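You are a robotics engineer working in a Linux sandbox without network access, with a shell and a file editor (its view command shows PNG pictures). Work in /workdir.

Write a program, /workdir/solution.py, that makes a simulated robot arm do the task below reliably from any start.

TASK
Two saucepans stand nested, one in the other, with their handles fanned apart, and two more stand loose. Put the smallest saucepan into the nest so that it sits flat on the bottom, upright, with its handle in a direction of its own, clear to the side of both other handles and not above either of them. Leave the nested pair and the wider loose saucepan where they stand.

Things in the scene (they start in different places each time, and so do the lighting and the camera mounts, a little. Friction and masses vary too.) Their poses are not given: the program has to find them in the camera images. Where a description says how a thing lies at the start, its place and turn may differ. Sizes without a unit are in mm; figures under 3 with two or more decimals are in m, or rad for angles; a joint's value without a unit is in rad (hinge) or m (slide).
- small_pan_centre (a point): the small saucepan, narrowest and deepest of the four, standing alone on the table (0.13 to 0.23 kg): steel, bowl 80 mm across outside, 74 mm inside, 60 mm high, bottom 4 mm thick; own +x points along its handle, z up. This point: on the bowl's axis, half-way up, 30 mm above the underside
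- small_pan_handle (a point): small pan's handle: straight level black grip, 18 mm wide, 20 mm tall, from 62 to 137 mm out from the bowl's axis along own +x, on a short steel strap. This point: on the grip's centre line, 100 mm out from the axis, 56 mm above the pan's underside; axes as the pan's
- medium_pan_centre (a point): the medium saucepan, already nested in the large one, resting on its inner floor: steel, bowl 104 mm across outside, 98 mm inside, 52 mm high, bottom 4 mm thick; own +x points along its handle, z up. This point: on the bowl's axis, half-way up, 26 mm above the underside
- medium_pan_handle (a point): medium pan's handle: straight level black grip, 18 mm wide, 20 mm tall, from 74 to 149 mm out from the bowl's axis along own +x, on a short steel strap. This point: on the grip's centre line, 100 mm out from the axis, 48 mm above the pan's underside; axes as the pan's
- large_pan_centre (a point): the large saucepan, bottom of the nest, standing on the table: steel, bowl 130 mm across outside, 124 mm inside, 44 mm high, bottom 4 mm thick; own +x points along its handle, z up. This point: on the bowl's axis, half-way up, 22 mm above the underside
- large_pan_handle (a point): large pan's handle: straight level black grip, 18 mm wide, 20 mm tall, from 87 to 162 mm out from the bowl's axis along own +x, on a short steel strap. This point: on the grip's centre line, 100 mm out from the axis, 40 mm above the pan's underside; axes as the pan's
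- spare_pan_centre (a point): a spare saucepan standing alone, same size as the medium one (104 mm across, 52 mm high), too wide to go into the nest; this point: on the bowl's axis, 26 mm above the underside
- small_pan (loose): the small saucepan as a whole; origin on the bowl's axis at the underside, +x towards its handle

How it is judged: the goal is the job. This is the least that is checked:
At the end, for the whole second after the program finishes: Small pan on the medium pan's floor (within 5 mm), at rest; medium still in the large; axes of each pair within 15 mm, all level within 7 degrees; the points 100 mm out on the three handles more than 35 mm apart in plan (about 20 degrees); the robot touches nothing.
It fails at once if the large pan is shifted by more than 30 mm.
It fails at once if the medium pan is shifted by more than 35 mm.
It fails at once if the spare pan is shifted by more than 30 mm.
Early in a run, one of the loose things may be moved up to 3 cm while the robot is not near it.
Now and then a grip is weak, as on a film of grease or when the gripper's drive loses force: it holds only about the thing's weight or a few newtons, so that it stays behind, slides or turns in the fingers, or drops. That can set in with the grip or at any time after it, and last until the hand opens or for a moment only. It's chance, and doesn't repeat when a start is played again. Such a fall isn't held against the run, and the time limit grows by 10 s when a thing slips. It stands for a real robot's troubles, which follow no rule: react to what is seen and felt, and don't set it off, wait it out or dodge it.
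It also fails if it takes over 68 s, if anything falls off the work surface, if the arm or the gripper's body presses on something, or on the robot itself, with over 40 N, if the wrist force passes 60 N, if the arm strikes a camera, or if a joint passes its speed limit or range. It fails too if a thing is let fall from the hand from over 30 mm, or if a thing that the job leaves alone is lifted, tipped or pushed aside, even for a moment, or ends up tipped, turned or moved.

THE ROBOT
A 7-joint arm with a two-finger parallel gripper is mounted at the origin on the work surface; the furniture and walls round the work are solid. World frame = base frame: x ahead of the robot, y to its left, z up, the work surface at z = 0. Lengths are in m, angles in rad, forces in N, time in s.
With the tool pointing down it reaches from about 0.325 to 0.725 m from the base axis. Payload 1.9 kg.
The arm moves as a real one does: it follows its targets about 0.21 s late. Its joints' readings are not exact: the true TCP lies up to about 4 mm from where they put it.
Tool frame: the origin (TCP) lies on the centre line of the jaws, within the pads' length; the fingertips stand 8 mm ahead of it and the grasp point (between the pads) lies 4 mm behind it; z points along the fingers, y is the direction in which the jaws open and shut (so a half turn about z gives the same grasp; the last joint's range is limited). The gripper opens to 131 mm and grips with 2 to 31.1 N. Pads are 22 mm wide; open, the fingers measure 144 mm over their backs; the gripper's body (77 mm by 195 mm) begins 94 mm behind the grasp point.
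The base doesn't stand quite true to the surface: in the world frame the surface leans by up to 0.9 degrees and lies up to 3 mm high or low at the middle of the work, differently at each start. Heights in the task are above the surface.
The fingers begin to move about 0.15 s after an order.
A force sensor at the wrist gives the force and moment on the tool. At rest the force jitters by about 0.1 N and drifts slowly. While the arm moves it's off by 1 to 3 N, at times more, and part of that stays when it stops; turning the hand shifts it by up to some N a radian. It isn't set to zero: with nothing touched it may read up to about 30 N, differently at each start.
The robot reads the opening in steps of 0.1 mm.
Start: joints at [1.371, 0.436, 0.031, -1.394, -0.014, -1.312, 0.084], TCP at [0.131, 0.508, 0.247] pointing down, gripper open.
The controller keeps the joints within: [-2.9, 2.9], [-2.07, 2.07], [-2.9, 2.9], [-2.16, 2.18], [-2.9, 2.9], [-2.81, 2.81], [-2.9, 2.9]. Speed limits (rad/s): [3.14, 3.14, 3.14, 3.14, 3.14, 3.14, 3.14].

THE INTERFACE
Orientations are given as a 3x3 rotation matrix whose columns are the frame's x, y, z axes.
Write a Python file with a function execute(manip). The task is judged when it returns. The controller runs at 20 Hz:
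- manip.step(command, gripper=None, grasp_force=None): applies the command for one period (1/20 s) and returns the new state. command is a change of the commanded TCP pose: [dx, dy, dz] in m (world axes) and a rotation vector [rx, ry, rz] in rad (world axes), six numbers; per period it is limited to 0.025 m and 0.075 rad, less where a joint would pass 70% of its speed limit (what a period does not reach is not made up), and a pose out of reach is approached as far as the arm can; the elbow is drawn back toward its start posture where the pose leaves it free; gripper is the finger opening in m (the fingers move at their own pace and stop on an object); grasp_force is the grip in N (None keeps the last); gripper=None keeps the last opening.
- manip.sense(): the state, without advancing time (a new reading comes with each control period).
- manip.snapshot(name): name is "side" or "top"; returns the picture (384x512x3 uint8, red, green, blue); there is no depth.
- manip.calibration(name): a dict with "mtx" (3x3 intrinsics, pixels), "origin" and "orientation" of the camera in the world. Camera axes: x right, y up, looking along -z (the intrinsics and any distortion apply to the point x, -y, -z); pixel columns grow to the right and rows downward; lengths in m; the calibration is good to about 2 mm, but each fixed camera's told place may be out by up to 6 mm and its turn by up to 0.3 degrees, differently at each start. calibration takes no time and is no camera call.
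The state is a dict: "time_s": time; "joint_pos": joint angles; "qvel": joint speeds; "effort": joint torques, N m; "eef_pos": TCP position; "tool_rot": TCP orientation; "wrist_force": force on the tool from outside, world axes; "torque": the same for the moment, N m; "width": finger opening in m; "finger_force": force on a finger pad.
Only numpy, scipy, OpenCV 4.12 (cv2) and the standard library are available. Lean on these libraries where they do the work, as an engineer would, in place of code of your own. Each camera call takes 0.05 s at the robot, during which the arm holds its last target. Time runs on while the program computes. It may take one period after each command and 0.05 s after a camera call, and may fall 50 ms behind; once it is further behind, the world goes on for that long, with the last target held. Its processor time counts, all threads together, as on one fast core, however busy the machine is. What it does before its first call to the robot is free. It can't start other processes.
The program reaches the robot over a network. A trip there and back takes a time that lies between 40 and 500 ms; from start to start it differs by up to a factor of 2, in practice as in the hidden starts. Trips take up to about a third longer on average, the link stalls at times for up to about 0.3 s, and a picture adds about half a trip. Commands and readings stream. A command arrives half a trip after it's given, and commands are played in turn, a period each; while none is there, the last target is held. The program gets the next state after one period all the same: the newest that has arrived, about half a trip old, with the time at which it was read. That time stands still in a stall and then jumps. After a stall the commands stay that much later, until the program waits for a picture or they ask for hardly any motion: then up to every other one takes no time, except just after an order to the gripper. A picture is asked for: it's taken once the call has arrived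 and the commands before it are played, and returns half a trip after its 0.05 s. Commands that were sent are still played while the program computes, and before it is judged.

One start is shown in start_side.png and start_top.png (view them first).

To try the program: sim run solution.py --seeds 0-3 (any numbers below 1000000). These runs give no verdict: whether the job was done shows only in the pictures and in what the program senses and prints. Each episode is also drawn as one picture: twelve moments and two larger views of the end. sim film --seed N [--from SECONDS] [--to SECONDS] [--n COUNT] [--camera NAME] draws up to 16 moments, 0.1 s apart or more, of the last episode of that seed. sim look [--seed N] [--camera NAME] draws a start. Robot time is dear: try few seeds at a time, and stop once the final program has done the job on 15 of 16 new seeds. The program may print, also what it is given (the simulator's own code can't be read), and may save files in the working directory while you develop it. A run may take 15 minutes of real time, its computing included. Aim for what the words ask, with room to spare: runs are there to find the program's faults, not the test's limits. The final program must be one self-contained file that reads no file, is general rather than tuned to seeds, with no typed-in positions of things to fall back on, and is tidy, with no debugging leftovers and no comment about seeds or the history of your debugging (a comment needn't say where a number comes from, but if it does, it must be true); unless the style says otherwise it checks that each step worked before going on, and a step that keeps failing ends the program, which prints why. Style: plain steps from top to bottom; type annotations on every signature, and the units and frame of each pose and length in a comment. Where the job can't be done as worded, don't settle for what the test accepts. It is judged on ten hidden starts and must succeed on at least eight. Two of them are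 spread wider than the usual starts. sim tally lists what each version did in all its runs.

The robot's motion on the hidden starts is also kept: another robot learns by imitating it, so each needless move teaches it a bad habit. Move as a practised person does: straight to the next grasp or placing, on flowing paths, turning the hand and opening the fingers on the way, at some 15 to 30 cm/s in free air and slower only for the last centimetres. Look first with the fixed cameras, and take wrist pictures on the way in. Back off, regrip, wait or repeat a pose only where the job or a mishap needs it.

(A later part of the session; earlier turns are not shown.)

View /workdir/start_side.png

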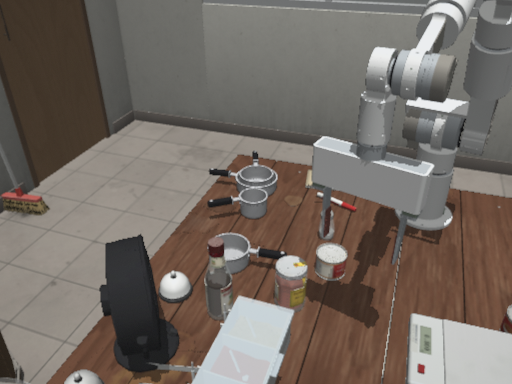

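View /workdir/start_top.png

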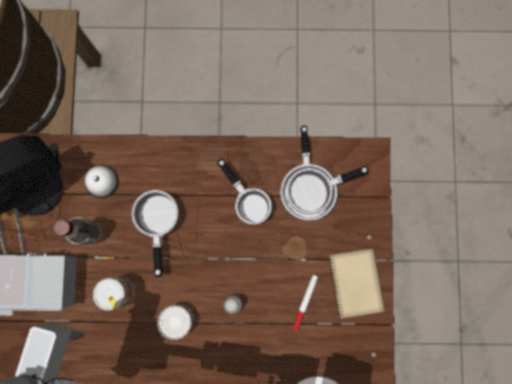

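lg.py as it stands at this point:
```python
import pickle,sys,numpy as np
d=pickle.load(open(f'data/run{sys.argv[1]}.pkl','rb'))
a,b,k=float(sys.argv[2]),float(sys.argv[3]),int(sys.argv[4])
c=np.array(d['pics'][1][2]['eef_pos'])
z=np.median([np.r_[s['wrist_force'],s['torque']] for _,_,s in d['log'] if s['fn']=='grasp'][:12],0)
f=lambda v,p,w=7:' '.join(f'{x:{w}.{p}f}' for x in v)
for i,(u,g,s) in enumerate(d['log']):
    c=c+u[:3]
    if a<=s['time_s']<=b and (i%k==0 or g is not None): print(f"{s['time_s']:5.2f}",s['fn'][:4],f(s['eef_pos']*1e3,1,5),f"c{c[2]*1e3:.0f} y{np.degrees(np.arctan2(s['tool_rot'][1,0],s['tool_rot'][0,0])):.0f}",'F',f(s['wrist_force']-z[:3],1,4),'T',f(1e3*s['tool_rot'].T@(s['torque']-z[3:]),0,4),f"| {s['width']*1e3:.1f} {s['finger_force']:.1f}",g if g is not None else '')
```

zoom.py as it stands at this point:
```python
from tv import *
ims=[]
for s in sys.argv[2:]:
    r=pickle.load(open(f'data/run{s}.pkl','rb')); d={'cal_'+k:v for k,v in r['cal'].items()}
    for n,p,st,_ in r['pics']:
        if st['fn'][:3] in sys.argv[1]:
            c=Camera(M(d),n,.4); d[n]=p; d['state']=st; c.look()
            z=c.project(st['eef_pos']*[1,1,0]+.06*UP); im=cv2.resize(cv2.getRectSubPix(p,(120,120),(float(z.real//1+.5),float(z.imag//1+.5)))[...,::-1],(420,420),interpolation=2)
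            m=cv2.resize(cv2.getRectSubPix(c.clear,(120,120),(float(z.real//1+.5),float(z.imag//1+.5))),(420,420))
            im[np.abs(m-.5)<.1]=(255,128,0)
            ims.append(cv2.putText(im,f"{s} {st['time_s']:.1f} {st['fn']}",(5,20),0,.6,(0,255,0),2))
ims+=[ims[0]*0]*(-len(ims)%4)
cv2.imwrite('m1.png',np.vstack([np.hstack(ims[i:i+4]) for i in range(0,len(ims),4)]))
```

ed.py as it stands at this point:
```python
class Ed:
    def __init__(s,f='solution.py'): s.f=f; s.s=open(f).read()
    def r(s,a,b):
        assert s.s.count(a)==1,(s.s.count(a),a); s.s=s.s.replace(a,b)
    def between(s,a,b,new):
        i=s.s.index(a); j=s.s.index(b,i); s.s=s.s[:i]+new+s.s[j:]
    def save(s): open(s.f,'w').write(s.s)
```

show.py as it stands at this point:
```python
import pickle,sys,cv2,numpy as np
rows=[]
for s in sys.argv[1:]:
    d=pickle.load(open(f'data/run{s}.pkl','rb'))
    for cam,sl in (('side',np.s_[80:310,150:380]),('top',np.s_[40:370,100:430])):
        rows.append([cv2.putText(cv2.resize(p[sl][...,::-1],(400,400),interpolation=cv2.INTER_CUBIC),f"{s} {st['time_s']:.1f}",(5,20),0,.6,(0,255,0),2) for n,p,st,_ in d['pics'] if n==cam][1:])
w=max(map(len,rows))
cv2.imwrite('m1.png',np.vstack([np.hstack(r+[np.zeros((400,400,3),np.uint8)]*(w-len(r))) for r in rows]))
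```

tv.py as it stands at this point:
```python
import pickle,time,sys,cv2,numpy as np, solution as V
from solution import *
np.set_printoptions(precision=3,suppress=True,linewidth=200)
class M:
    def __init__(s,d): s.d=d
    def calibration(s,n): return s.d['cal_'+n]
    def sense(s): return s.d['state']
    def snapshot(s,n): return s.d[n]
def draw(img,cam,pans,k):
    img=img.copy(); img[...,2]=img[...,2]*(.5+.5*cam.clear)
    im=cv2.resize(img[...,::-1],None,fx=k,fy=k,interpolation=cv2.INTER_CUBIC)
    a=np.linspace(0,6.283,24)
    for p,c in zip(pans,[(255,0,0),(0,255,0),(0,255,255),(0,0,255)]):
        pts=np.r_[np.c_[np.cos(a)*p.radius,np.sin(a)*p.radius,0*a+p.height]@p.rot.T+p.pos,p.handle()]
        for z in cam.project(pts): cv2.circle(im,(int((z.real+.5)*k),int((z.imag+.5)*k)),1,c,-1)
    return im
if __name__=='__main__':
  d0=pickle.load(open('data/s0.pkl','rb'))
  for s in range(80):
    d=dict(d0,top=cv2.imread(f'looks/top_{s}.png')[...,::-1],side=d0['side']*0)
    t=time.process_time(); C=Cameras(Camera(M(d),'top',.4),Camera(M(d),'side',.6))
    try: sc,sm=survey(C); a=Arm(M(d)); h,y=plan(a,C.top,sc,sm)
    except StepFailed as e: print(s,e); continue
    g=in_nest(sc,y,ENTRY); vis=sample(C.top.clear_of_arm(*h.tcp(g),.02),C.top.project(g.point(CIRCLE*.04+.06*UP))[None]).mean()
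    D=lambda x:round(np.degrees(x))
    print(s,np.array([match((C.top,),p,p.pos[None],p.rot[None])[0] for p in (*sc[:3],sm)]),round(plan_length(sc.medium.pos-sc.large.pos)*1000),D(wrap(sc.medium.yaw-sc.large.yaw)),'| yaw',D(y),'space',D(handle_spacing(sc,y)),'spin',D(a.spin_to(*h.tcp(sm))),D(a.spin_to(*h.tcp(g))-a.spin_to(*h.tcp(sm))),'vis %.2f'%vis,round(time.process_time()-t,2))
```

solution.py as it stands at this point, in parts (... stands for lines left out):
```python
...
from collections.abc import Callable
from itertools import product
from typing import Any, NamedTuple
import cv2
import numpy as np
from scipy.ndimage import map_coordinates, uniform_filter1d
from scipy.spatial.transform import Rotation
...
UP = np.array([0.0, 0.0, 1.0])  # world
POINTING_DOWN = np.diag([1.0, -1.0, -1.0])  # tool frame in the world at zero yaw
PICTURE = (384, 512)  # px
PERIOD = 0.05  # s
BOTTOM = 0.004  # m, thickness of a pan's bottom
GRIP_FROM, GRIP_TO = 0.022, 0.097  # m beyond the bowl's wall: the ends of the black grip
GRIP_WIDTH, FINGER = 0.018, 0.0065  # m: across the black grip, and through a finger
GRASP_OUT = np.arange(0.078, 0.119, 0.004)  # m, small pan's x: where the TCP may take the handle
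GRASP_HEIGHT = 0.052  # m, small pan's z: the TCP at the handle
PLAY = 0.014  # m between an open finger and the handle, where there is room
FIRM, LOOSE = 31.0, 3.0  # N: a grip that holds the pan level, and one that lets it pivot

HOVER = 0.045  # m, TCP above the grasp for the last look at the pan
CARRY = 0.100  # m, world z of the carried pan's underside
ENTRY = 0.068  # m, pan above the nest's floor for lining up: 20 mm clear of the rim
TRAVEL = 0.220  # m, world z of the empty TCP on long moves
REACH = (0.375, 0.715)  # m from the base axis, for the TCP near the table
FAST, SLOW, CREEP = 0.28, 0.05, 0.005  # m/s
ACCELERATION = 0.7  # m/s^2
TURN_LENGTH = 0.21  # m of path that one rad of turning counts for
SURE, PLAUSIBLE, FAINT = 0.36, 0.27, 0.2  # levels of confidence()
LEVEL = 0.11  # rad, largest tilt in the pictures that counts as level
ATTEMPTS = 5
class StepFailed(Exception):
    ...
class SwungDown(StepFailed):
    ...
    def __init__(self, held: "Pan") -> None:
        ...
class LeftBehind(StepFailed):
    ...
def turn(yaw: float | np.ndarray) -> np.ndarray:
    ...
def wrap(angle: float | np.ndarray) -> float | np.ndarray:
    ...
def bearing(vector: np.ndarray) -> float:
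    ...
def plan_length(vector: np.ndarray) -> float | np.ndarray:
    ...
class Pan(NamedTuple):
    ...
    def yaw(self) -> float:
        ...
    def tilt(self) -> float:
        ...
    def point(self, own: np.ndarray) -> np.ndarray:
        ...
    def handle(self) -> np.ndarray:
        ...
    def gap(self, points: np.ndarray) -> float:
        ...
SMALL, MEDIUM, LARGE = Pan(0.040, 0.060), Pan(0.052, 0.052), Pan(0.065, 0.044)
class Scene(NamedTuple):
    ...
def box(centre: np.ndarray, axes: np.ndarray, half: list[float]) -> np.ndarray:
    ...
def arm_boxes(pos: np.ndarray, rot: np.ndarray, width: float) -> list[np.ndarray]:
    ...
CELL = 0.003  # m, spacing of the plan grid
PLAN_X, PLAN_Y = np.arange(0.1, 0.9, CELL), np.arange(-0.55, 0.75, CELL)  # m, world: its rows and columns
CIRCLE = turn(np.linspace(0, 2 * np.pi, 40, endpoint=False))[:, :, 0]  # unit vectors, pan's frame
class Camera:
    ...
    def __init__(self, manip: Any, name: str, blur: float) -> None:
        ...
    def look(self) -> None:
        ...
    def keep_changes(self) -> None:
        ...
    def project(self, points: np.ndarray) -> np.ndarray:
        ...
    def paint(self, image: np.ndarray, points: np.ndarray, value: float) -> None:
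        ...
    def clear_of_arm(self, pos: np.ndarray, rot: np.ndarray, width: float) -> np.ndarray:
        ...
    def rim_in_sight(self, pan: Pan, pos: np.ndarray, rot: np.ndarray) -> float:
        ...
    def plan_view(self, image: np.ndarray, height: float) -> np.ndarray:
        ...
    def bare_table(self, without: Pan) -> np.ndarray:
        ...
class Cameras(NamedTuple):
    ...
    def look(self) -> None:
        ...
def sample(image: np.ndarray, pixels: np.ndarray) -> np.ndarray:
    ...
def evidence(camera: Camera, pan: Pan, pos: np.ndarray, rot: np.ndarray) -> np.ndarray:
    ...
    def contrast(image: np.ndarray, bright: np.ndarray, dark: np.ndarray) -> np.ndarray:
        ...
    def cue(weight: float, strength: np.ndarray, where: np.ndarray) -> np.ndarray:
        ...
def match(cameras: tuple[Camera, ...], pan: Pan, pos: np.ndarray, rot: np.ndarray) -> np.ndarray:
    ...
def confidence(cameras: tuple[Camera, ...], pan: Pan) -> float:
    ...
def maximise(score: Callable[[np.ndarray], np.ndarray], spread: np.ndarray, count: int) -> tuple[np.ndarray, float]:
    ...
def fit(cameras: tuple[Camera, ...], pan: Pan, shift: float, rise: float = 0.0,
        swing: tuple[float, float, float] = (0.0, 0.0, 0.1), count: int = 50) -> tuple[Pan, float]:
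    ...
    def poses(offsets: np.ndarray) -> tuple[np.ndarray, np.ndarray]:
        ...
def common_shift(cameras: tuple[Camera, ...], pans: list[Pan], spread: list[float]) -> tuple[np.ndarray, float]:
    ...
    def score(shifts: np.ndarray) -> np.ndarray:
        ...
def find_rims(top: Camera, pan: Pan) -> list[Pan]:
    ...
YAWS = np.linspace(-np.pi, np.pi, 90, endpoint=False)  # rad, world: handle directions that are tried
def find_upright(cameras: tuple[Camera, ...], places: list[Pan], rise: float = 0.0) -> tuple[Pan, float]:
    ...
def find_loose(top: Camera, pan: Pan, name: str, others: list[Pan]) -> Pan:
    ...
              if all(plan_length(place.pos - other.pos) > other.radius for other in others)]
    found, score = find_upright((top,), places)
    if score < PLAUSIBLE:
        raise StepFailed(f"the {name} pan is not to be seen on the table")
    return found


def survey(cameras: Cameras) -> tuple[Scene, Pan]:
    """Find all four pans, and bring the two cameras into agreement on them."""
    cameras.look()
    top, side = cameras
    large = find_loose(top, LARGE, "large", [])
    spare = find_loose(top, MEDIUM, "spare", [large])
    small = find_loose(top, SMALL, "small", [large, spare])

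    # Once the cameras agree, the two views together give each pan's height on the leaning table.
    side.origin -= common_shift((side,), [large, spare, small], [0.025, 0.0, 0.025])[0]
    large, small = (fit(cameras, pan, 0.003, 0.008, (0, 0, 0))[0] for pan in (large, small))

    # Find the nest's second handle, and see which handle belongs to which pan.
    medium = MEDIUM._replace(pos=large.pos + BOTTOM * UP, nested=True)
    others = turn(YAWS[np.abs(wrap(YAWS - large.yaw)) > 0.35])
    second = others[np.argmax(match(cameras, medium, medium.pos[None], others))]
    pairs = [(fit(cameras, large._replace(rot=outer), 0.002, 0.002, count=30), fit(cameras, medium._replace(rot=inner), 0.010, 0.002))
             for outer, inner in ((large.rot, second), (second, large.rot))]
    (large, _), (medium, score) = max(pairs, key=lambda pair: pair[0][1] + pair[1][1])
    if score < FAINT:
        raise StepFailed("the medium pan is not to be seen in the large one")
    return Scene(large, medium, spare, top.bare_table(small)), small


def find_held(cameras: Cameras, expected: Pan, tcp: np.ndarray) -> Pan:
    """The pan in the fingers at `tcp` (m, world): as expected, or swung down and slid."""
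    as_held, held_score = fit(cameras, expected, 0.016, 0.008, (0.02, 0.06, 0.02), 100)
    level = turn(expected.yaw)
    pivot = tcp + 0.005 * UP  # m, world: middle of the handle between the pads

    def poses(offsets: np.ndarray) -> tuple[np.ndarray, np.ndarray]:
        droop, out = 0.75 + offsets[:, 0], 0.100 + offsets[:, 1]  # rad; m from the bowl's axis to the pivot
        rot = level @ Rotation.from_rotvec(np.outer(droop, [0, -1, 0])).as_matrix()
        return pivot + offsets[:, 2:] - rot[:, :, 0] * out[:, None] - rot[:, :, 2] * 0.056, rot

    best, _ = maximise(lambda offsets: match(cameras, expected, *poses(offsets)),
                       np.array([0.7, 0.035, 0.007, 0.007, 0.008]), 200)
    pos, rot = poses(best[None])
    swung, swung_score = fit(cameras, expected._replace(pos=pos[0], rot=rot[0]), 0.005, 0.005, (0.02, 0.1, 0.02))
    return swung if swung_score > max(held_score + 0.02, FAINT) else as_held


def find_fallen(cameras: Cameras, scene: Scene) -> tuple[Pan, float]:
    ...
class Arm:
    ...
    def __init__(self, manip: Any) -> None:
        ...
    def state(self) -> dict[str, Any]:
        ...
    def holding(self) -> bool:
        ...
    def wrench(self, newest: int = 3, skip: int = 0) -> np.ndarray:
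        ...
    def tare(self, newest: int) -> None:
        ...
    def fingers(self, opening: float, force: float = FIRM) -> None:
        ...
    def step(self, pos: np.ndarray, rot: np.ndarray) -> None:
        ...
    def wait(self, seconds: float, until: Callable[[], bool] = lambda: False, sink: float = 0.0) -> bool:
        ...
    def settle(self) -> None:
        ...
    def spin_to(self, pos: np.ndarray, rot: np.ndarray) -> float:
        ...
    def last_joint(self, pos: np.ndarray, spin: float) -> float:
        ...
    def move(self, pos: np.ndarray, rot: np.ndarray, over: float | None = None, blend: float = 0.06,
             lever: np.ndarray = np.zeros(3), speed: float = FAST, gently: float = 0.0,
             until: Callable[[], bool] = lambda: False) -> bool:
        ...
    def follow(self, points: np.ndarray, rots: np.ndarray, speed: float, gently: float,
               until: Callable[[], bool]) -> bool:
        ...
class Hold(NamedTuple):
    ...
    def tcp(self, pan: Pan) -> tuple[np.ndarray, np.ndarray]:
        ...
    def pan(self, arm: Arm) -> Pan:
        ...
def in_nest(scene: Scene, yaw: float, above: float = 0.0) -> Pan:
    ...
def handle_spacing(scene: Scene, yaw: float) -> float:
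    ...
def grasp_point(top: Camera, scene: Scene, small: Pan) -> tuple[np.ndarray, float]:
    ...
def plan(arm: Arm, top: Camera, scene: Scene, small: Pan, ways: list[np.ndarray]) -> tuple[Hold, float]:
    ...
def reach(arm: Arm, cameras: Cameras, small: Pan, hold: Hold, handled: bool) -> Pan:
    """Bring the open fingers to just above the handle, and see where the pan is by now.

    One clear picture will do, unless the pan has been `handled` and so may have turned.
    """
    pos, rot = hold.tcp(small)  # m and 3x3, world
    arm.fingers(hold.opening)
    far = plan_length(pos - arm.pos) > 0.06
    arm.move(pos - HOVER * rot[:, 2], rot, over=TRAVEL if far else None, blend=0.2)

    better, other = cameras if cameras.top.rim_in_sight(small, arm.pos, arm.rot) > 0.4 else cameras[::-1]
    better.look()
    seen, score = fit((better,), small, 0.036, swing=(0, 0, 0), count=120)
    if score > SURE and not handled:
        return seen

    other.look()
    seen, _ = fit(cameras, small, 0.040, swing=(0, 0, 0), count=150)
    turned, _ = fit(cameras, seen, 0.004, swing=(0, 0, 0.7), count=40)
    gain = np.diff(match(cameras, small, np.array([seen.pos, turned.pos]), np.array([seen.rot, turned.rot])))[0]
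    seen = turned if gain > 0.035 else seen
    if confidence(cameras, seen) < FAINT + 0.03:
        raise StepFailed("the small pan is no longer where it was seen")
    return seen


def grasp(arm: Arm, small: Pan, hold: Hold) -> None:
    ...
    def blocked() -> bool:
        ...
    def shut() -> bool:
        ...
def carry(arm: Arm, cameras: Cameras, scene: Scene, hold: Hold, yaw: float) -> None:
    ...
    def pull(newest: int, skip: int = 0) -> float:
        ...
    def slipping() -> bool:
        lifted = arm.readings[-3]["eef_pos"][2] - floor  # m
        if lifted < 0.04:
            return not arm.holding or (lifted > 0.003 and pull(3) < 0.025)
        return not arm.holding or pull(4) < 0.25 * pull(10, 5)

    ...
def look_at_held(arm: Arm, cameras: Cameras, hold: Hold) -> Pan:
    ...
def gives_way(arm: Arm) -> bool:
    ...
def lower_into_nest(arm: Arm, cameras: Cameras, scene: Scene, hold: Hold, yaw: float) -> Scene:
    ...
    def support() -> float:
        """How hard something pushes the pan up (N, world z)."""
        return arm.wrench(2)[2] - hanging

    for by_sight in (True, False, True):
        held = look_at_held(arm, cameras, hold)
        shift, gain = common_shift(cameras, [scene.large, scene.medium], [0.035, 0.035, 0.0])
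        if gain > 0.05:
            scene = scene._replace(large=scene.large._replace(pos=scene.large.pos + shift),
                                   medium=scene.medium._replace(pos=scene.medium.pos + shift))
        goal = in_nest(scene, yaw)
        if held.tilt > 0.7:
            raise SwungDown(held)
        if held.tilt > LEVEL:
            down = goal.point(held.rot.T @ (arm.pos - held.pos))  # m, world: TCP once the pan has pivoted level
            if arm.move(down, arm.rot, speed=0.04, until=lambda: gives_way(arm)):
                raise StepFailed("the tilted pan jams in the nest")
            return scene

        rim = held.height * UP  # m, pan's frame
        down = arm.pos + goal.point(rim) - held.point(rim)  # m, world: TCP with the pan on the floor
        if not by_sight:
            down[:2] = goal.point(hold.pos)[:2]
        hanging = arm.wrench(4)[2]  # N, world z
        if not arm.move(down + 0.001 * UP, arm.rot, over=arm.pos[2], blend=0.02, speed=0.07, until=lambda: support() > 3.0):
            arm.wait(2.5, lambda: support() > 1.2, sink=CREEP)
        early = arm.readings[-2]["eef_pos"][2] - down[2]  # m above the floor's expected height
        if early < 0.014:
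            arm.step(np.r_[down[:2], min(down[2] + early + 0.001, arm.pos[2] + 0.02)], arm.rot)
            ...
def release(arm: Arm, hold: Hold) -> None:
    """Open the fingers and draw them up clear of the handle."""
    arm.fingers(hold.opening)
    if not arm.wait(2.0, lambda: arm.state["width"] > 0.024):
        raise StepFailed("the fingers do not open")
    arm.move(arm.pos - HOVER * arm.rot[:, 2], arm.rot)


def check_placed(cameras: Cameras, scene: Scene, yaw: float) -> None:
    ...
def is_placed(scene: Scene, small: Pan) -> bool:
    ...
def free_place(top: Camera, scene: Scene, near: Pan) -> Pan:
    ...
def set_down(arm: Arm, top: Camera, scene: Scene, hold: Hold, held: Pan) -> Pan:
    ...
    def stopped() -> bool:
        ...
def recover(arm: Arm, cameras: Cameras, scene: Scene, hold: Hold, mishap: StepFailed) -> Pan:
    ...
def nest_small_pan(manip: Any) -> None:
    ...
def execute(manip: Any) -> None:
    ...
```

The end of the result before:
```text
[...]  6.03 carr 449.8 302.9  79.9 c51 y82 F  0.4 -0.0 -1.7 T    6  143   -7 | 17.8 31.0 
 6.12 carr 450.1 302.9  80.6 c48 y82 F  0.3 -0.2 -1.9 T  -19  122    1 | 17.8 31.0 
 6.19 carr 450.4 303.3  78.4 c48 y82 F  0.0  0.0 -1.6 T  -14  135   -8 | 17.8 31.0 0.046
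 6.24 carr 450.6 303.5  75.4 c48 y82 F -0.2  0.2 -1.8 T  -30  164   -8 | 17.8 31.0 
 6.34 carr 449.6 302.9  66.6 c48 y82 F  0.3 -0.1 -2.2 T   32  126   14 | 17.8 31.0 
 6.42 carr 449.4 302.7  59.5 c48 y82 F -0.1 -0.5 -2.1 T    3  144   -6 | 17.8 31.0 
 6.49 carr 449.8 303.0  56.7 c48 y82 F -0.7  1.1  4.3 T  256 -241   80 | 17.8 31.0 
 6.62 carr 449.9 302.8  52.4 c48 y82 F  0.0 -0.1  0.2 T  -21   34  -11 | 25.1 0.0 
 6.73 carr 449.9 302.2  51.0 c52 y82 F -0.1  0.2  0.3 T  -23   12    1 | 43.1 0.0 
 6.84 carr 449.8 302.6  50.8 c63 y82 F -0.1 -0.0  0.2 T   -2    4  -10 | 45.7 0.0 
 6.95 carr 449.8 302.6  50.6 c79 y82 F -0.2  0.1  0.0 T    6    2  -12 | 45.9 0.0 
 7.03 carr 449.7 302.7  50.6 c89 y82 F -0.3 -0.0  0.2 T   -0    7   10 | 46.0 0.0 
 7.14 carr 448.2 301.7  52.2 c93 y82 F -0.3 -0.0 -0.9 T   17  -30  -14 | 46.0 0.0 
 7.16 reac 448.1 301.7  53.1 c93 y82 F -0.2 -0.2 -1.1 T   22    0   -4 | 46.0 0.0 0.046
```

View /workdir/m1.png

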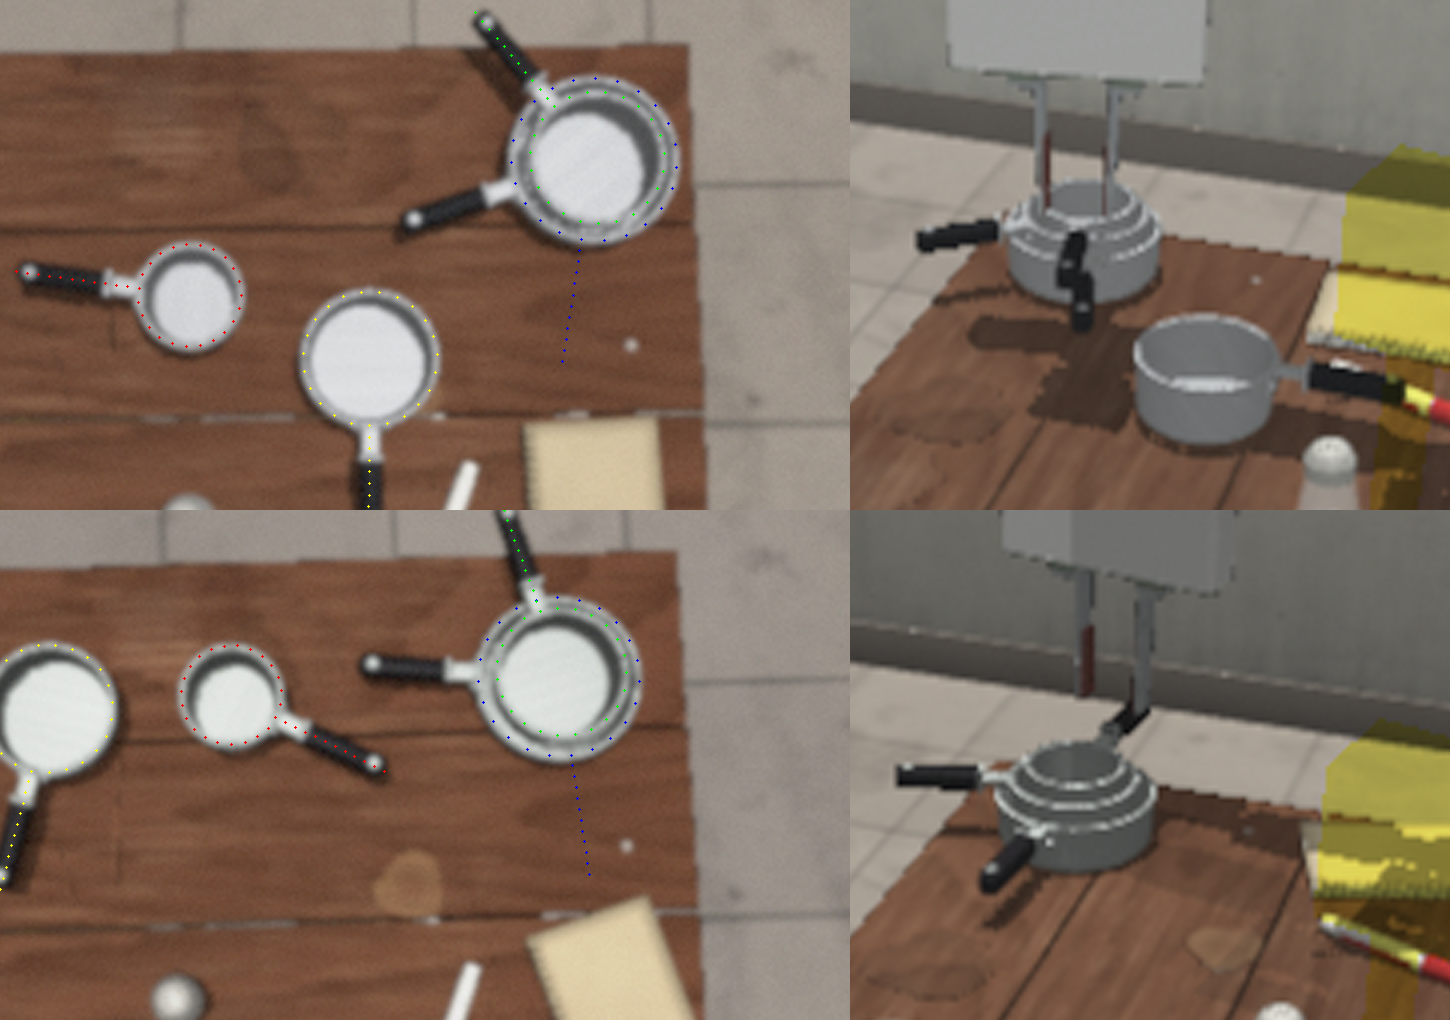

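```bash
cd /workdir; python3 - <<'E'
from tv import *
d=pickle.load(open('data/run103.pkl','rb'))
L=d['log'];i=int(np.argmax([np.abs(s['qvel']).max() for _,_,s in L]))
for u,g,s in L[i-9:i+4]: print('%.2f'%s['time_s'],s['fn'],u,s['qvel'].round(2))
E
python3 lg.py 103 5.4 13.9 3; python3 zoom.py low 103 106 102 107
```

View /workdir/m1.png

```text
8.98 carry [-0.004 -0.006  0.    -0.    -0.     0.066] [-0.31 -0.1   0.23 -0.16 -0.16  0.05 -1.34]
9.01 carry [-0.004 -0.007  0.    -0.    -0.     0.066] [-0.31 -0.11  0.23 -0.17 -0.16  0.05 -1.35]
9.08 carry [-0.004 -0.007  0.    -0.    -0.     0.066] [-0.31 -0.12  0.23 -0.2  -0.15  0.06 -1.37]
9.13 carry [-0.004 -0.007  0.    -0.    -0.     0.066] [-0.3  -0.12  0.22 -0.22 -0.14  0.08 -1.39]
9.18 carry [-0.005 -0.007  0.    -0.    -0.     0.066] [-0.3  -0.13  0.21 -0.24 -0.14  0.08 -1.39]
9.23 carry [-0.005 -0.008  0.     0.    -0.     0.066] [-0.29 -0.14  0.21 -0.26 -0.13  0.09 -1.39]
9.28 carry [-0.005 -0.007  0.     0.    -0.     0.063] [-0.29 -0.15  0.2  -0.28 -0.12  0.11 -1.39]
9.32 carry [-0.004 -0.007  0.     0.    -0.     0.055] [-0.29 -0.16  0.19 -0.3  -0.11  0.12 -1.39]
9.38 carry [-0.004 -0.006 -0.     0.    -0.     0.047] [-0.29 -0.17  0.18 -0.31 -0.1   0.12 -1.4 ]
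9.43 carry [-0.003 -0.005 -0.001  0.    -0.     0.039] [-0.28 -0.18  0.19 -0.35 -0.41 -0.04 -2.42]
9.48 carry [-0.003 -0.004 -0.002  0.    -0.     0.031] [-0.23 -0.19  0.07 -0.39 -0.16  0.33 -1.21]
9.53 carry [-0.002 -0.004 -0.004  0.    -0.     0.029] [-0.28 -0.22  0.14 -0.41 -0.    0.18 -1.28]
9.57 carry [-0.003 -0.004 -0.005  0.    -0.     0.029] [-0.28 -0.22  0.15 -0.39 -0.08  0.13 -1.42]
 5.41 gras 607.6 284.4  96.2 c54 y-52 F -0.1  0.5 -0.2 T    9    3    2 | 35.3 0.0 
 5.52 gras 604.3 282.2  95.9 c51 y-52 F  0.5  0.0 -0.0 T   10   -0    6 | 44.6 0.0 
 5.61 gras 600.6 279.6  95.3 c51 y-52 F -0.1  0.3  0.2 T   -2    5  -15 | 45.8 0.0 0.0
 5.61 gras 600.6 279.6  95.3 c51 y-52 F -0.1  0.3  0.2 T   -2    5  -15 | 45.8 0.0 
 5.83 gras 594.9 276.3  79.9 c51 y-52 F -0.3  0.1  0.3 T  -36  -27   -6 | 46.0 0.0 
 5.99 gras 593.0 275.4  61.7 c51 y-52 F -0.3 -0.1 -0.8 T  -24   -8   -7 | 46.0 0.0 
 6.11 gras 593.2 275.3  56.5 c51 y-52 F -0.0 -0.1 -0.1 T  -14   -7    4 | 46.0 0.0 
 6.28 gras 593.3 275.4  52.6 c51 y-52 F -0.4  0.1  0.1 T  -12   -7   -0 | 46.0 0.0 
 6.42 gras 593.3 275.3  50.8 c51 y-52 F  0.1  0.2 -0.0 T   -6    4  -19 | 40.1 0.0 
 6.56 gras 592.8 275.0  50.1 c51 y-52 F -0.7  0.0 -0.9 T   86  -16  137 | 18.3 30.2 
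 6.78 carr 593.1 275.4  50.4 c54 y-52 F -0.2  0.1 -1.0 T   50   30   22 | 18.3 30.2 
 6.93 carr 593.1 275.4  50.5 c61 y-52 F -0.0  0.3 -1.2 T   44   10   19 | 18.4 30.2 
 7.00 carr 593.1 275.3  50.6 c69 y-52 F  0.0  0.1 -1.3 T   38   15   22 | 18.4 30.2 
 7.20 carr 593.1 275.3  50.7 c76 y-52 F -0.1  0.1 -1.3 T   17   20   -9 | 18.4 30.2 
 7.39 carr 593.1 275.3  50.8 c84 y-52 F  0.0  0.2 -1.6 T   14   18    1 | 18.4 30.3 
 7.46 carr 593.2 275.3  51.5 c97 y-52 F  0.1  0.3 -2.2 T   35  113  -12 | 18.4 30.2 
 7.62 carr 592.7 274.8  57.0 c125 y-52 F -0.4 -0.2 -2.1 T  -16   90   14 | 18.4 30.3 
 7.83 carr 593.2 275.2  67.7 c145 y-52 F -0.5 -0.0 -1.6 T   -3  106   -1 | 18.4 30.3 
 7.98 carr 593.2 275.3  75.1 c150 y-52 F  0.1  0.1 -1.9 T    4  116    1 | 18.4 30.3 
 8.11 carr 593.2 275.3  81.4 c150 y-52 F -0.3 -0.2 -2.1 T   -1  117    6 | 18.4 30.2 
 8.22 carr 592.7 275.2  89.4 c150 y-52 F -0.4 -0.3 -2.4 T  -20  126    8 | 18.4 30.3 
 8.43 carr 593.9 275.0 118.9 c150 y-51 F  0.2 -0.3 -1.4 T   30  110    4 | 18.4 30.2 
 8.57 carr 596.2 270.5 138.7 c150 y-49 F -0.6  0.6 -1.3 T   17  102   -1 | 18.4 30.2 
 8.68 carr 598.3 264.1 146.5 c150 y-46 F -0.0  0.6 -2.1 T   30   93   17 | 18.4 30.2 
 8.80 carr 602.5 253.2 150.5 c150 y-40 F  0.3  0.9 -2.1 T   56  136   12 | 18.4 30.2 
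 9.01 carr 608.7 227.2 151.7 c150 y-26 F  0.4  0.1 -1.1 T   41  225   -5 | 18.4 30.2 
 9.18 carr 611.0 205.8 152.0 c150 y-13 F -0.3  0.5 -2.9 T   28  267    6 | 18.4 30.2 
 9.32 carr 610.1 189.1 152.2 c150 y-2 F  0.1  0.3 -2.1 T   13  306   18 | 18.4 30.2 
 9.48 carr 605.5 170.7 152.5 c147 y10 F -2.3  0.1 -4.6 T   -5  576 -132 | 17.8 31.0 
 9.60 carr 600.5 156.4 152.5 c133 y18 F -1.0 -0.6 -1.8 T  -48  384  -17 | 17.8 31.0 
 9.79 carr 588.4 131.9 152.9 c125 y33 F -0.2  0.2 -1.6 T  -86  430    6 | 17.8 31.0 
 9.91 lowe 578.9 115.7 153.2 c125 y42 F  0.7  0.8 -1.5 T -108  428   17 | 17.8 31.0 
11.74 lowe 542.4  62.1 125.4 c121 y68 F  0.1 -0.0 -1.9 T -234  457   47 | 17.8 31.0 
11.90 lowe 542.4  62.1 125.4 c115 y68 F  0.0  0.1 -1.8 T -228  446   28 | 17.8 31.0 
12.02 lowe 542.4  62.1 125.4 c109 y68 F  0.1  0.1 -1.6 T -238  445   36 | 17.8 31.0 
12.13 lowe 542.5  62.0 124.9 c103 y68 F  0.2  0.2 -1.7 T -250  437   30 | 17.8 31.0 
12.27 lowe 542.0  61.6 123.1 c98 y68 F  0.1  0.1 -1.9 T -225  450   37 | 17.8 31.0 
12.43 lowe 541.9  60.9 119.7 c92 y68 F  0.6  0.5 -1.5 T -251  471   24 | 17.8 31.0 
12.60 lowe 541.2  59.5 113.6 c86 y68 F  0.1  0.2 -2.0 T -232  445   41 | 17.8 31.0 
12.78 lowe 542.4  56.0 110.6 c81 y68 F -1.6  0.1 13.4 T  299 -283  108 | 17.8 31.0 0.0
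12.82 lowe 542.7  56.5 110.1 c79 y68 F -1.7  0.6 13.9 T  351 -130  122 | 17.8 31.0 0.0
12.90 lowe 544.1  58.0 107.7 c77 y68 F -1.0  1.9 15.2 T  136  215   85 | 17.8 31.0 0.0
12.95 lowe 543.5  57.8 104.0 c75 y68 F  1.1  3.0 12.6 T -413  717   -7 | 17.8 31.0 0.0
12.99 lowe 543.3  57.5 102.6 c73 y68 F -0.2  2.7 15.0 T  223  358  111 | 17.8 31.0 0.0
13.03 lowe 543.2  57.4 102.6 c71 y68 F -1.5  2.4 15.6 T  362  302  101 | 17.8 31.0 0.0
13.08 lowe 543.9  58.1 101.5 c69 y68 F -0.7  3.6 16.8 T  389  574  121 | 17.8 31.0 0.0
13.13 lowe 543.9  57.5  98.0 c67 y68 F  3.6  0.8 -1.7 T -751  687  -97 | 17.8 31.0 0.0
13.13 lowe 543.9  57.5  98.0 c65 y68 F  3.6  0.8 -1.7 T -751  687  -97 | 17.8 31.0 0.0
13.18 lowe 540.0  56.1  92.4 c63 y68 F  0.1  1.1 -3.3 T -206  557   53 | 17.8 31.0 0.0
13.40  539.0  53.2  83.6 c61 y68 F  0.4  0.2 -0.2 T -281  346   57 | 18.0 3.0 0.046
13.47  538.9  53.5  81.0 c61 y68 F  0.7  0.8  0.2 T -242  421   29 | 18.0 3.0 
13.70  537.5  50.6  72.0 c61 y68 F  0.7  0.5 -0.0 T -250  387   44 | 18.0 3.0 
13.84  537.0  49.4  66.7 c61 y68 F  0.6  1.4  2.3 T -208  330   57 | 17.8 31.0
```

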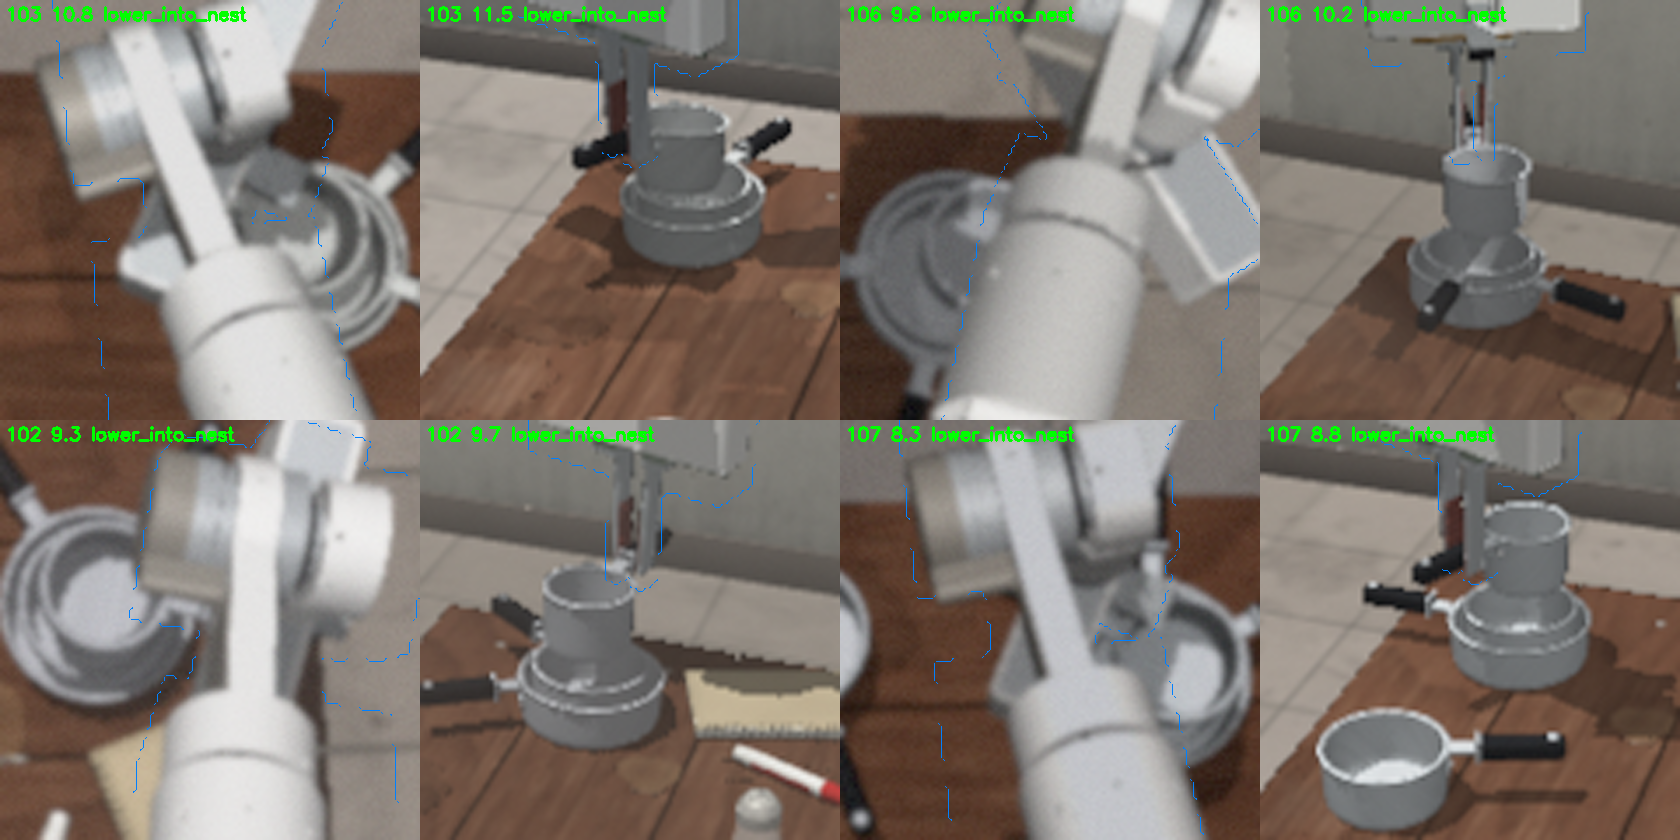

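```bash
cd /workdir; cat > pl.py <<'E'
from tv import *
import glob
ims=[]
for s in sys.argv[1:]:
    L=[x[2] for x in pickle.load(open(f'data/run{s}.pkl','rb'))['log']]
    i=next(k for k,x in enumerate(L) if x['fn']=='carry'); j=next(k for k in range(i,len(L)) if L[k]['fn']!='carry')
    z=np.median([np.r_[x['wrist_force'],x['torque']] for x in L[i-22:i-8]],0)
    im=np.full((240,440,3),255,np.uint8); t0=L[i]['time_s']; S=L[i:j+8]
    T=np.array([(x['torque']-z[3:])@x['tool_rot'][:,1] for x in S]); T*=np.sign(np.median(T[16:26]))
    t=np.array([x['time_s']-t0 for x in S])*90
    yaw=np.unwrap([bearing(x['tool_rot'][:,0]) for x in S])
    for k in range(-3,5): cv2.line(im,(0,150-k*40),(440,150-k*40),(0,0,0) if k==0 else (220,220,220))
    for v,c in ((T*400,(0,0,255)),(np.array([x['wrist_force'][2]-z[2] for x in S])*20,(255,0,0)),(np.abs(yaw-yaw[0])*40,(0,160,0)),(np.array([x['eef_pos'][2]-.05 for x in S])*1000,(150,150,150))):
        cv2.polylines(im,[np.int32(np.c_[t,150-v])],False,c)
    ims.append(cv2.putText(im,s,(5,20),0,.6,(0,0,0),2))
ims+=[ims[0]*0]*(-len(ims)%4)
cv2.imwrite('m1.png',np.vstack([np.hstack(ims[i:i+4]) for i in range(0,len(ims),4)]))
E
python3 pl.py 0 3 4 5 6 8 100 101 102 103 105 106 107 10 7 9 13 14 15
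```

View /workdir/m1.png

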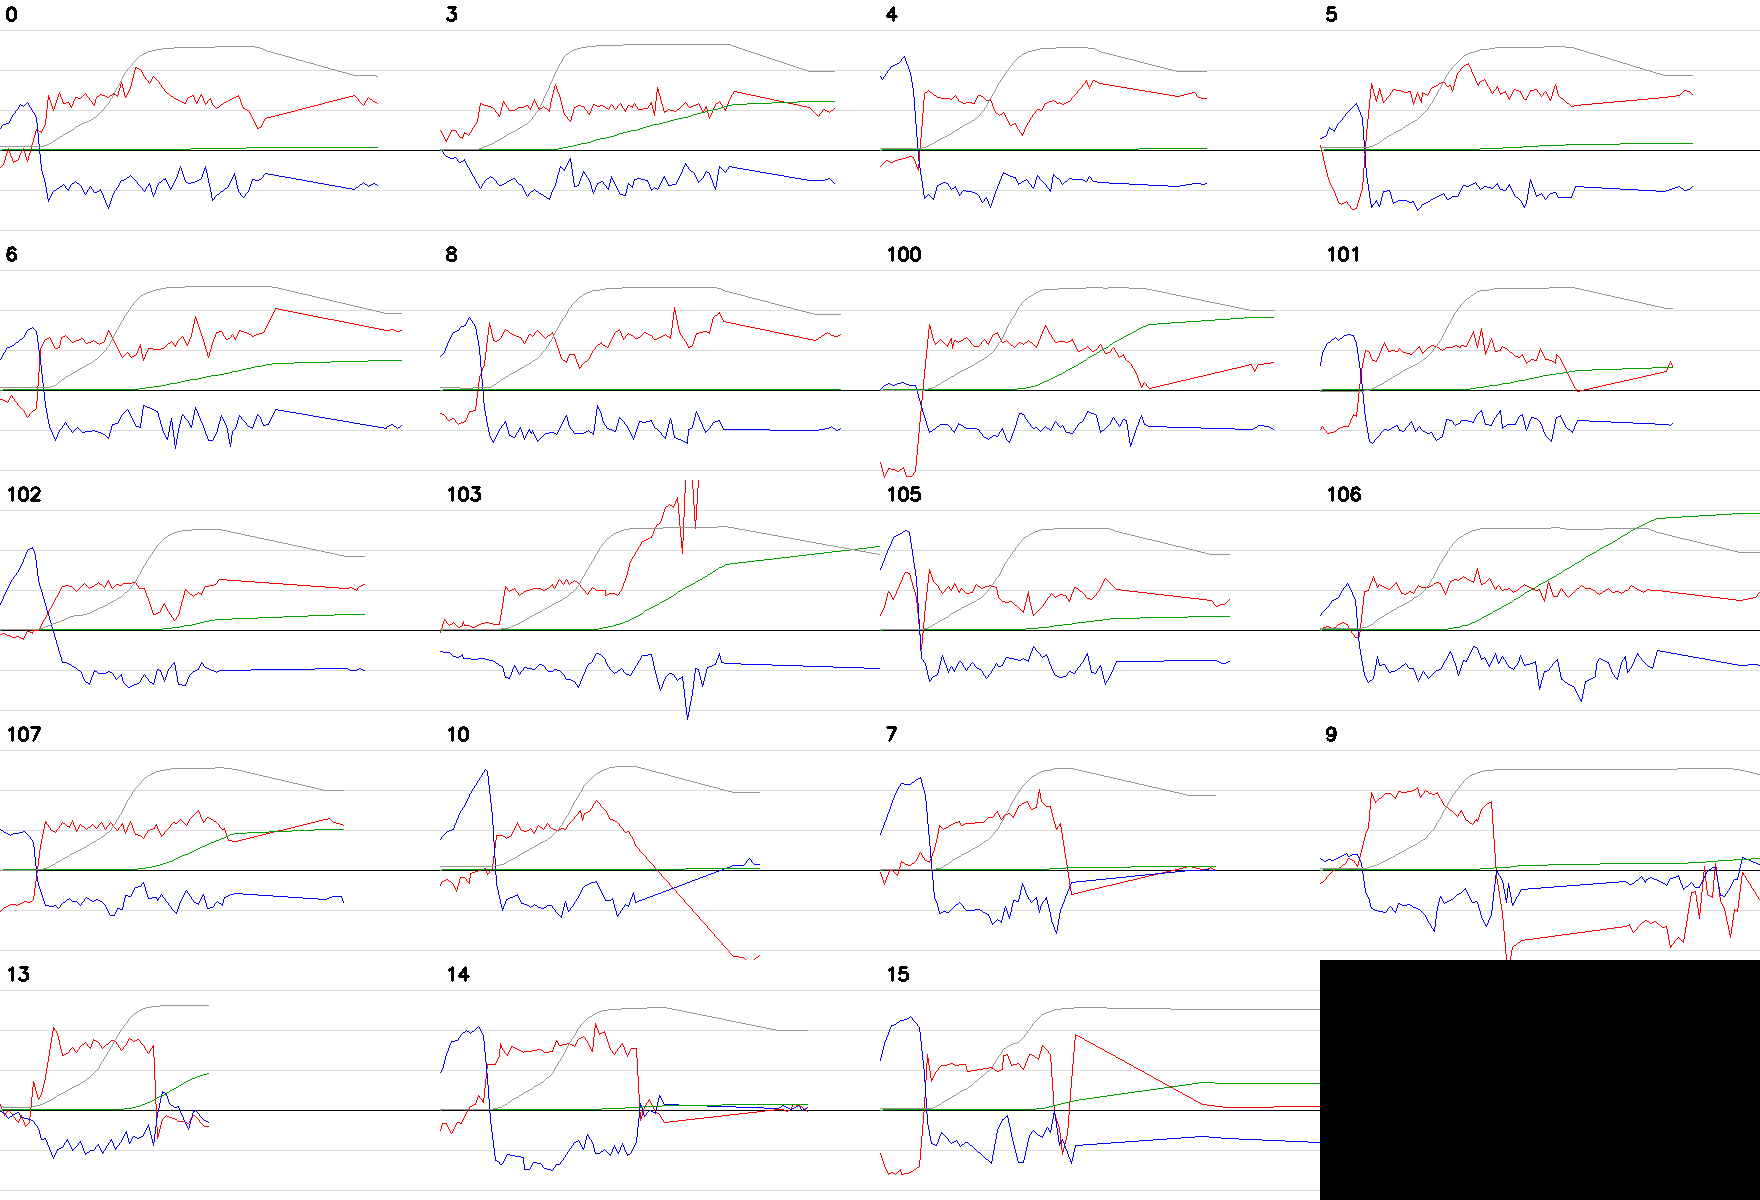

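```bash
cd /workdir; python3 - <<'E'
from ed import Ed
e=Ed()
e.r("CARRY = 0.100  # m, world z of the carried pan's underside","CARRY = 0.130  # m, world z of the carried pan's underside: over the other pans even if it droops")
e.between("    # Once the cameras agree","def find_held(",'''    large, medium = find_nested(top, large)

    # Once the cameras agree, the two views together give each pan's height on the leaning table.
    side.origin -= common_shift((side,), [large, medium, spare, small], [0.025, 0.0, 0.025])[0]
    large, small = (fit(cameras, pan, 0.003, 0.008, (0, 0, 0))[0] for pan in (large, small))
    medium, _ = fit(cameras, medium._replace(pos=medium.pos + large.pos * UP), 0.003, 0.002, (0, 0, 0))
    return Scene(large, medium, spare, top.bare_table(small)), small


''')
e.r('[large, spare])\n\n    large, medium =','[large, spare])\n    large, medium =')
e.r("def survey(",'''def find_nested(top: Camera, large: Pan) -> tuple[Pan, Pan]:
    """The large pan and the medium one in it, each turned towards its own handle."""
    medium = MEDIUM._replace(pos=large.pos + BOTTOM * UP, nested=True)
    others = turn(YAWS[np.abs(wrap(YAWS - large.yaw)) > 0.35])
    second = others[np.argmax(sum(match((top,), pan, pan.pos[None], others) for pan in (large, medium)))]
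    pairs = [(fit((top,), large._replace(rot=outer), 0.002, swing=(0, 0, 0.15), count=30),
              fit((top,), medium._replace(rot=inner), 0.010, swing=(0, 0, 0.15), count=80))
             for outer, inner in ((large.rot, second), (second, large.rot))]
    (large, _), (medium, _) = max(pairs, key=lambda pair: pair[0][1] + pair[1][1])
    for pan in (large, medium):
        scores = match((top,), pan, pan.pos[None], turn(np.r_[pan.yaw, YAWS]))
        if scores[0] < np.median(scores) + 0.06:
            raise StepFailed("the nest's two handles are not both to be seen")
    return large, medium


def survey(''')
e.r("lifted > 0.003 and","lifted > 0.006 and")
e.r("pull(4) < 0.25 * pull(10, 5)","pull(3, 3) - pull(3) > 0.075")
e.between("            down = goal.point(held.rot.T","            return scene",'''            down = goal.point(held.rot.T @ (arm.pos - held.pos))  # m, world: TCP once the pan has pivoted level
            arm.move(arm.pos + (goal.pos - held.pos) * [1, 1, 0], arm.rot, speed=SLOW)
            if arm.move(down, arm.rot, speed=SLOW, until=lambda: gives_way(arm)):
                raise StepFailed("the tilted pan jams in the nest")
''')
e.r('''    arm.fingers(hold.opening)
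    if not arm.wait(2.0''','''    def arrived() -> bool:
        return arm.state["eef_pos"][2] < arm.pos[2] + 0.005 or not arm.holding

    if not arrived():
        arm.wait(0.8, arrived)
    arm.fingers(hold.opening)
    if not arm.wait(2.0''')
e.r('"""Open the fingers and draw them up clear of the handle."""','"""Open the fingers once the arm is down, and draw them up clear of the handle."""')
e.save()
E
cat > t5.py <<'E'
from tv import *
import glob
d0=pickle.load(open('data/s0.pkl','rb')); out=[]
def stat(top,L,Mm):
    g=[(lambda s:s[0]-np.median(s))(match((top,),p,p.pos[None],turn(np.r_[p.yaw,YAWS]))) for p in (L,Mm)]
    return [plan_length(Mm.pos-L.pos)*1000,np.degrees(wrap(Mm.yaw-L.yaw)),*g]
for f in glob.glob('looks/top_*.png'):
    d=dict(d0,top=cv2.imread(f)[...,::-1]); top=Camera(M(d),'top',.4); top.look()
    try:
        L=find_loose(top,LARGE,'l',[]); sp=find_loose(top,MEDIUM,'sp',[L]); sm=find_loose(top,SMALL,'s',[L,sp])
        out.append(stat(top,*find_nested(top,L))+[confidence((top,),sp),confidence((top,),sm)])
        if not -80<out[-1][1]<-57 or out[-1][0]>5: print(f,out[-1])
    except StepFailed as e: print(f,e)
print(len(out),np.min(out,0),np.max(out,0))
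for f in sorted(glob.glob('data/run*.pkl')):
    r=pickle.load(open(f,'rb')); d={'cal_'+k:v for k,v in r['cal'].items()}
    d.update(top=r['pics'][0][1],side=r['pics'][1][1],state=r['pics'][0][2])
    C=Cameras(Camera(M(d),'top',.4),Camera(M(d),'side',.6)); sc,sm=survey(C)
    S=[];[S.append(x[2]) for x in r['log'] if x[2]['fn']=='carry' and x[2]['eef_pos'][2]>.08 and (not S or x[2]['time_s']>S[-1]['time_s'])]
    z=np.median([x[2]['torque'] for x in r['log'] if x[2]['fn']=='grasp'][:12],0)
    T=np.array([(x['torque']-z)@x['tool_rot'][:,1] for x in S]); T*=np.sign(T[0])
    print(f,np.array(stat(C.top,sc.large,sc.medium)),'pull %.3f drop %.3f'%(np.median(T[:4]),max(np.median(T[i-6:i-3])-np.median(T[i-3:i]) for i in range(6,len(T)+1))))
E
for s in $(seq 300 359); do p=$(sim look --seed $s --camera top | awk '{print $2}'); mv $p looks/top_$s.png; done; OPENBLAS_NUM_THREADS=1 python3 t5.py
```

```text
looks/top_77.png the nest's two handles are not both to be seen
139 [  0.392 -77.981   0.126   0.09    0.445   0.46 ] [  4.282 -59.195   0.239   0.198   0.595   0.612]
data/run0.pkl [  2.042 -64.831   0.205   0.182] pull 0.132 drop 0.043
data/run1.pkl [  1.256 -71.203   0.189   0.197] pull 0.123 drop 0.141
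data/run10.pkl [  2.405 -63.474   0.196   0.177] pull 0.099 drop 0.029
data/run100.pkl [  1.756 -61.984   0.191   0.115] pull 0.128 drop 0.022
data/run101.pkl [  2.835 -71.776   0.235   0.175] pull 0.099 drop 0.051
data/run102.pkl [  1.513 -68.678   0.17    0.098] pull 0.115 drop 0.064
data/run103.pkl [  3.064 -65.975   0.19    0.159] pull 0.121 drop 0.020
data/run104.pkl [  1.168 -71.159   0.199   0.176] pull 0.133 drop 0.079
data/run105.pkl [  1.423 -68.551   0.183   0.181] pull 0.093 drop 0.039
data/run106.pkl [  3.916 -74.026   0.182   0.177] pull 0.107 drop 0.017
data/run107.pkl [  2.318 -60.426   0.231   0.158] pull 0.118 drop 0.029
data/run11.pkl [  3.074 -75.789   0.198   0.181] pull 0.002 drop 0.032
data/run13.pkl [  3.032 -77.455   0.164   0.146] pull 0.169 drop 0.177
data/run14.pkl [  0.554 -65.717   0.156   0.165] pull 0.164 drop 0.150
data/run15.pkl [  2.48  -71.627   0.147   0.118] pull 0.107 drop 0.199
data/run2.pkl [  1.156 -76.128   0.149   0.163] pull 0.080 drop 0.041
data/run3.pkl [  1.691 -73.772   0.179   0.133] pull 0.090 drop 0.040
data/run4.pkl [  1.005 -75.261   0.202   0.19 ] pull 0.128 drop 0.040
data/run5.pkl [  2.628 -77.607   0.202   0.164] pull 0.142 drop 0.036
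data/run6.pkl [  2.638 -71.79    0.147   0.142] pull 0.120 drop 0.048
data/run7.pkl [  2.113 -69.279   0.222   0.153] pull 0.129 drop 0.013
data/run8.pkl [  1.636 -69.999   0.202   0.177] pull 0.138 drop 0.064
data/run9.pkl [  2.406 -61.939   0.183   0.164] pull 0.190 drop 0.393
```

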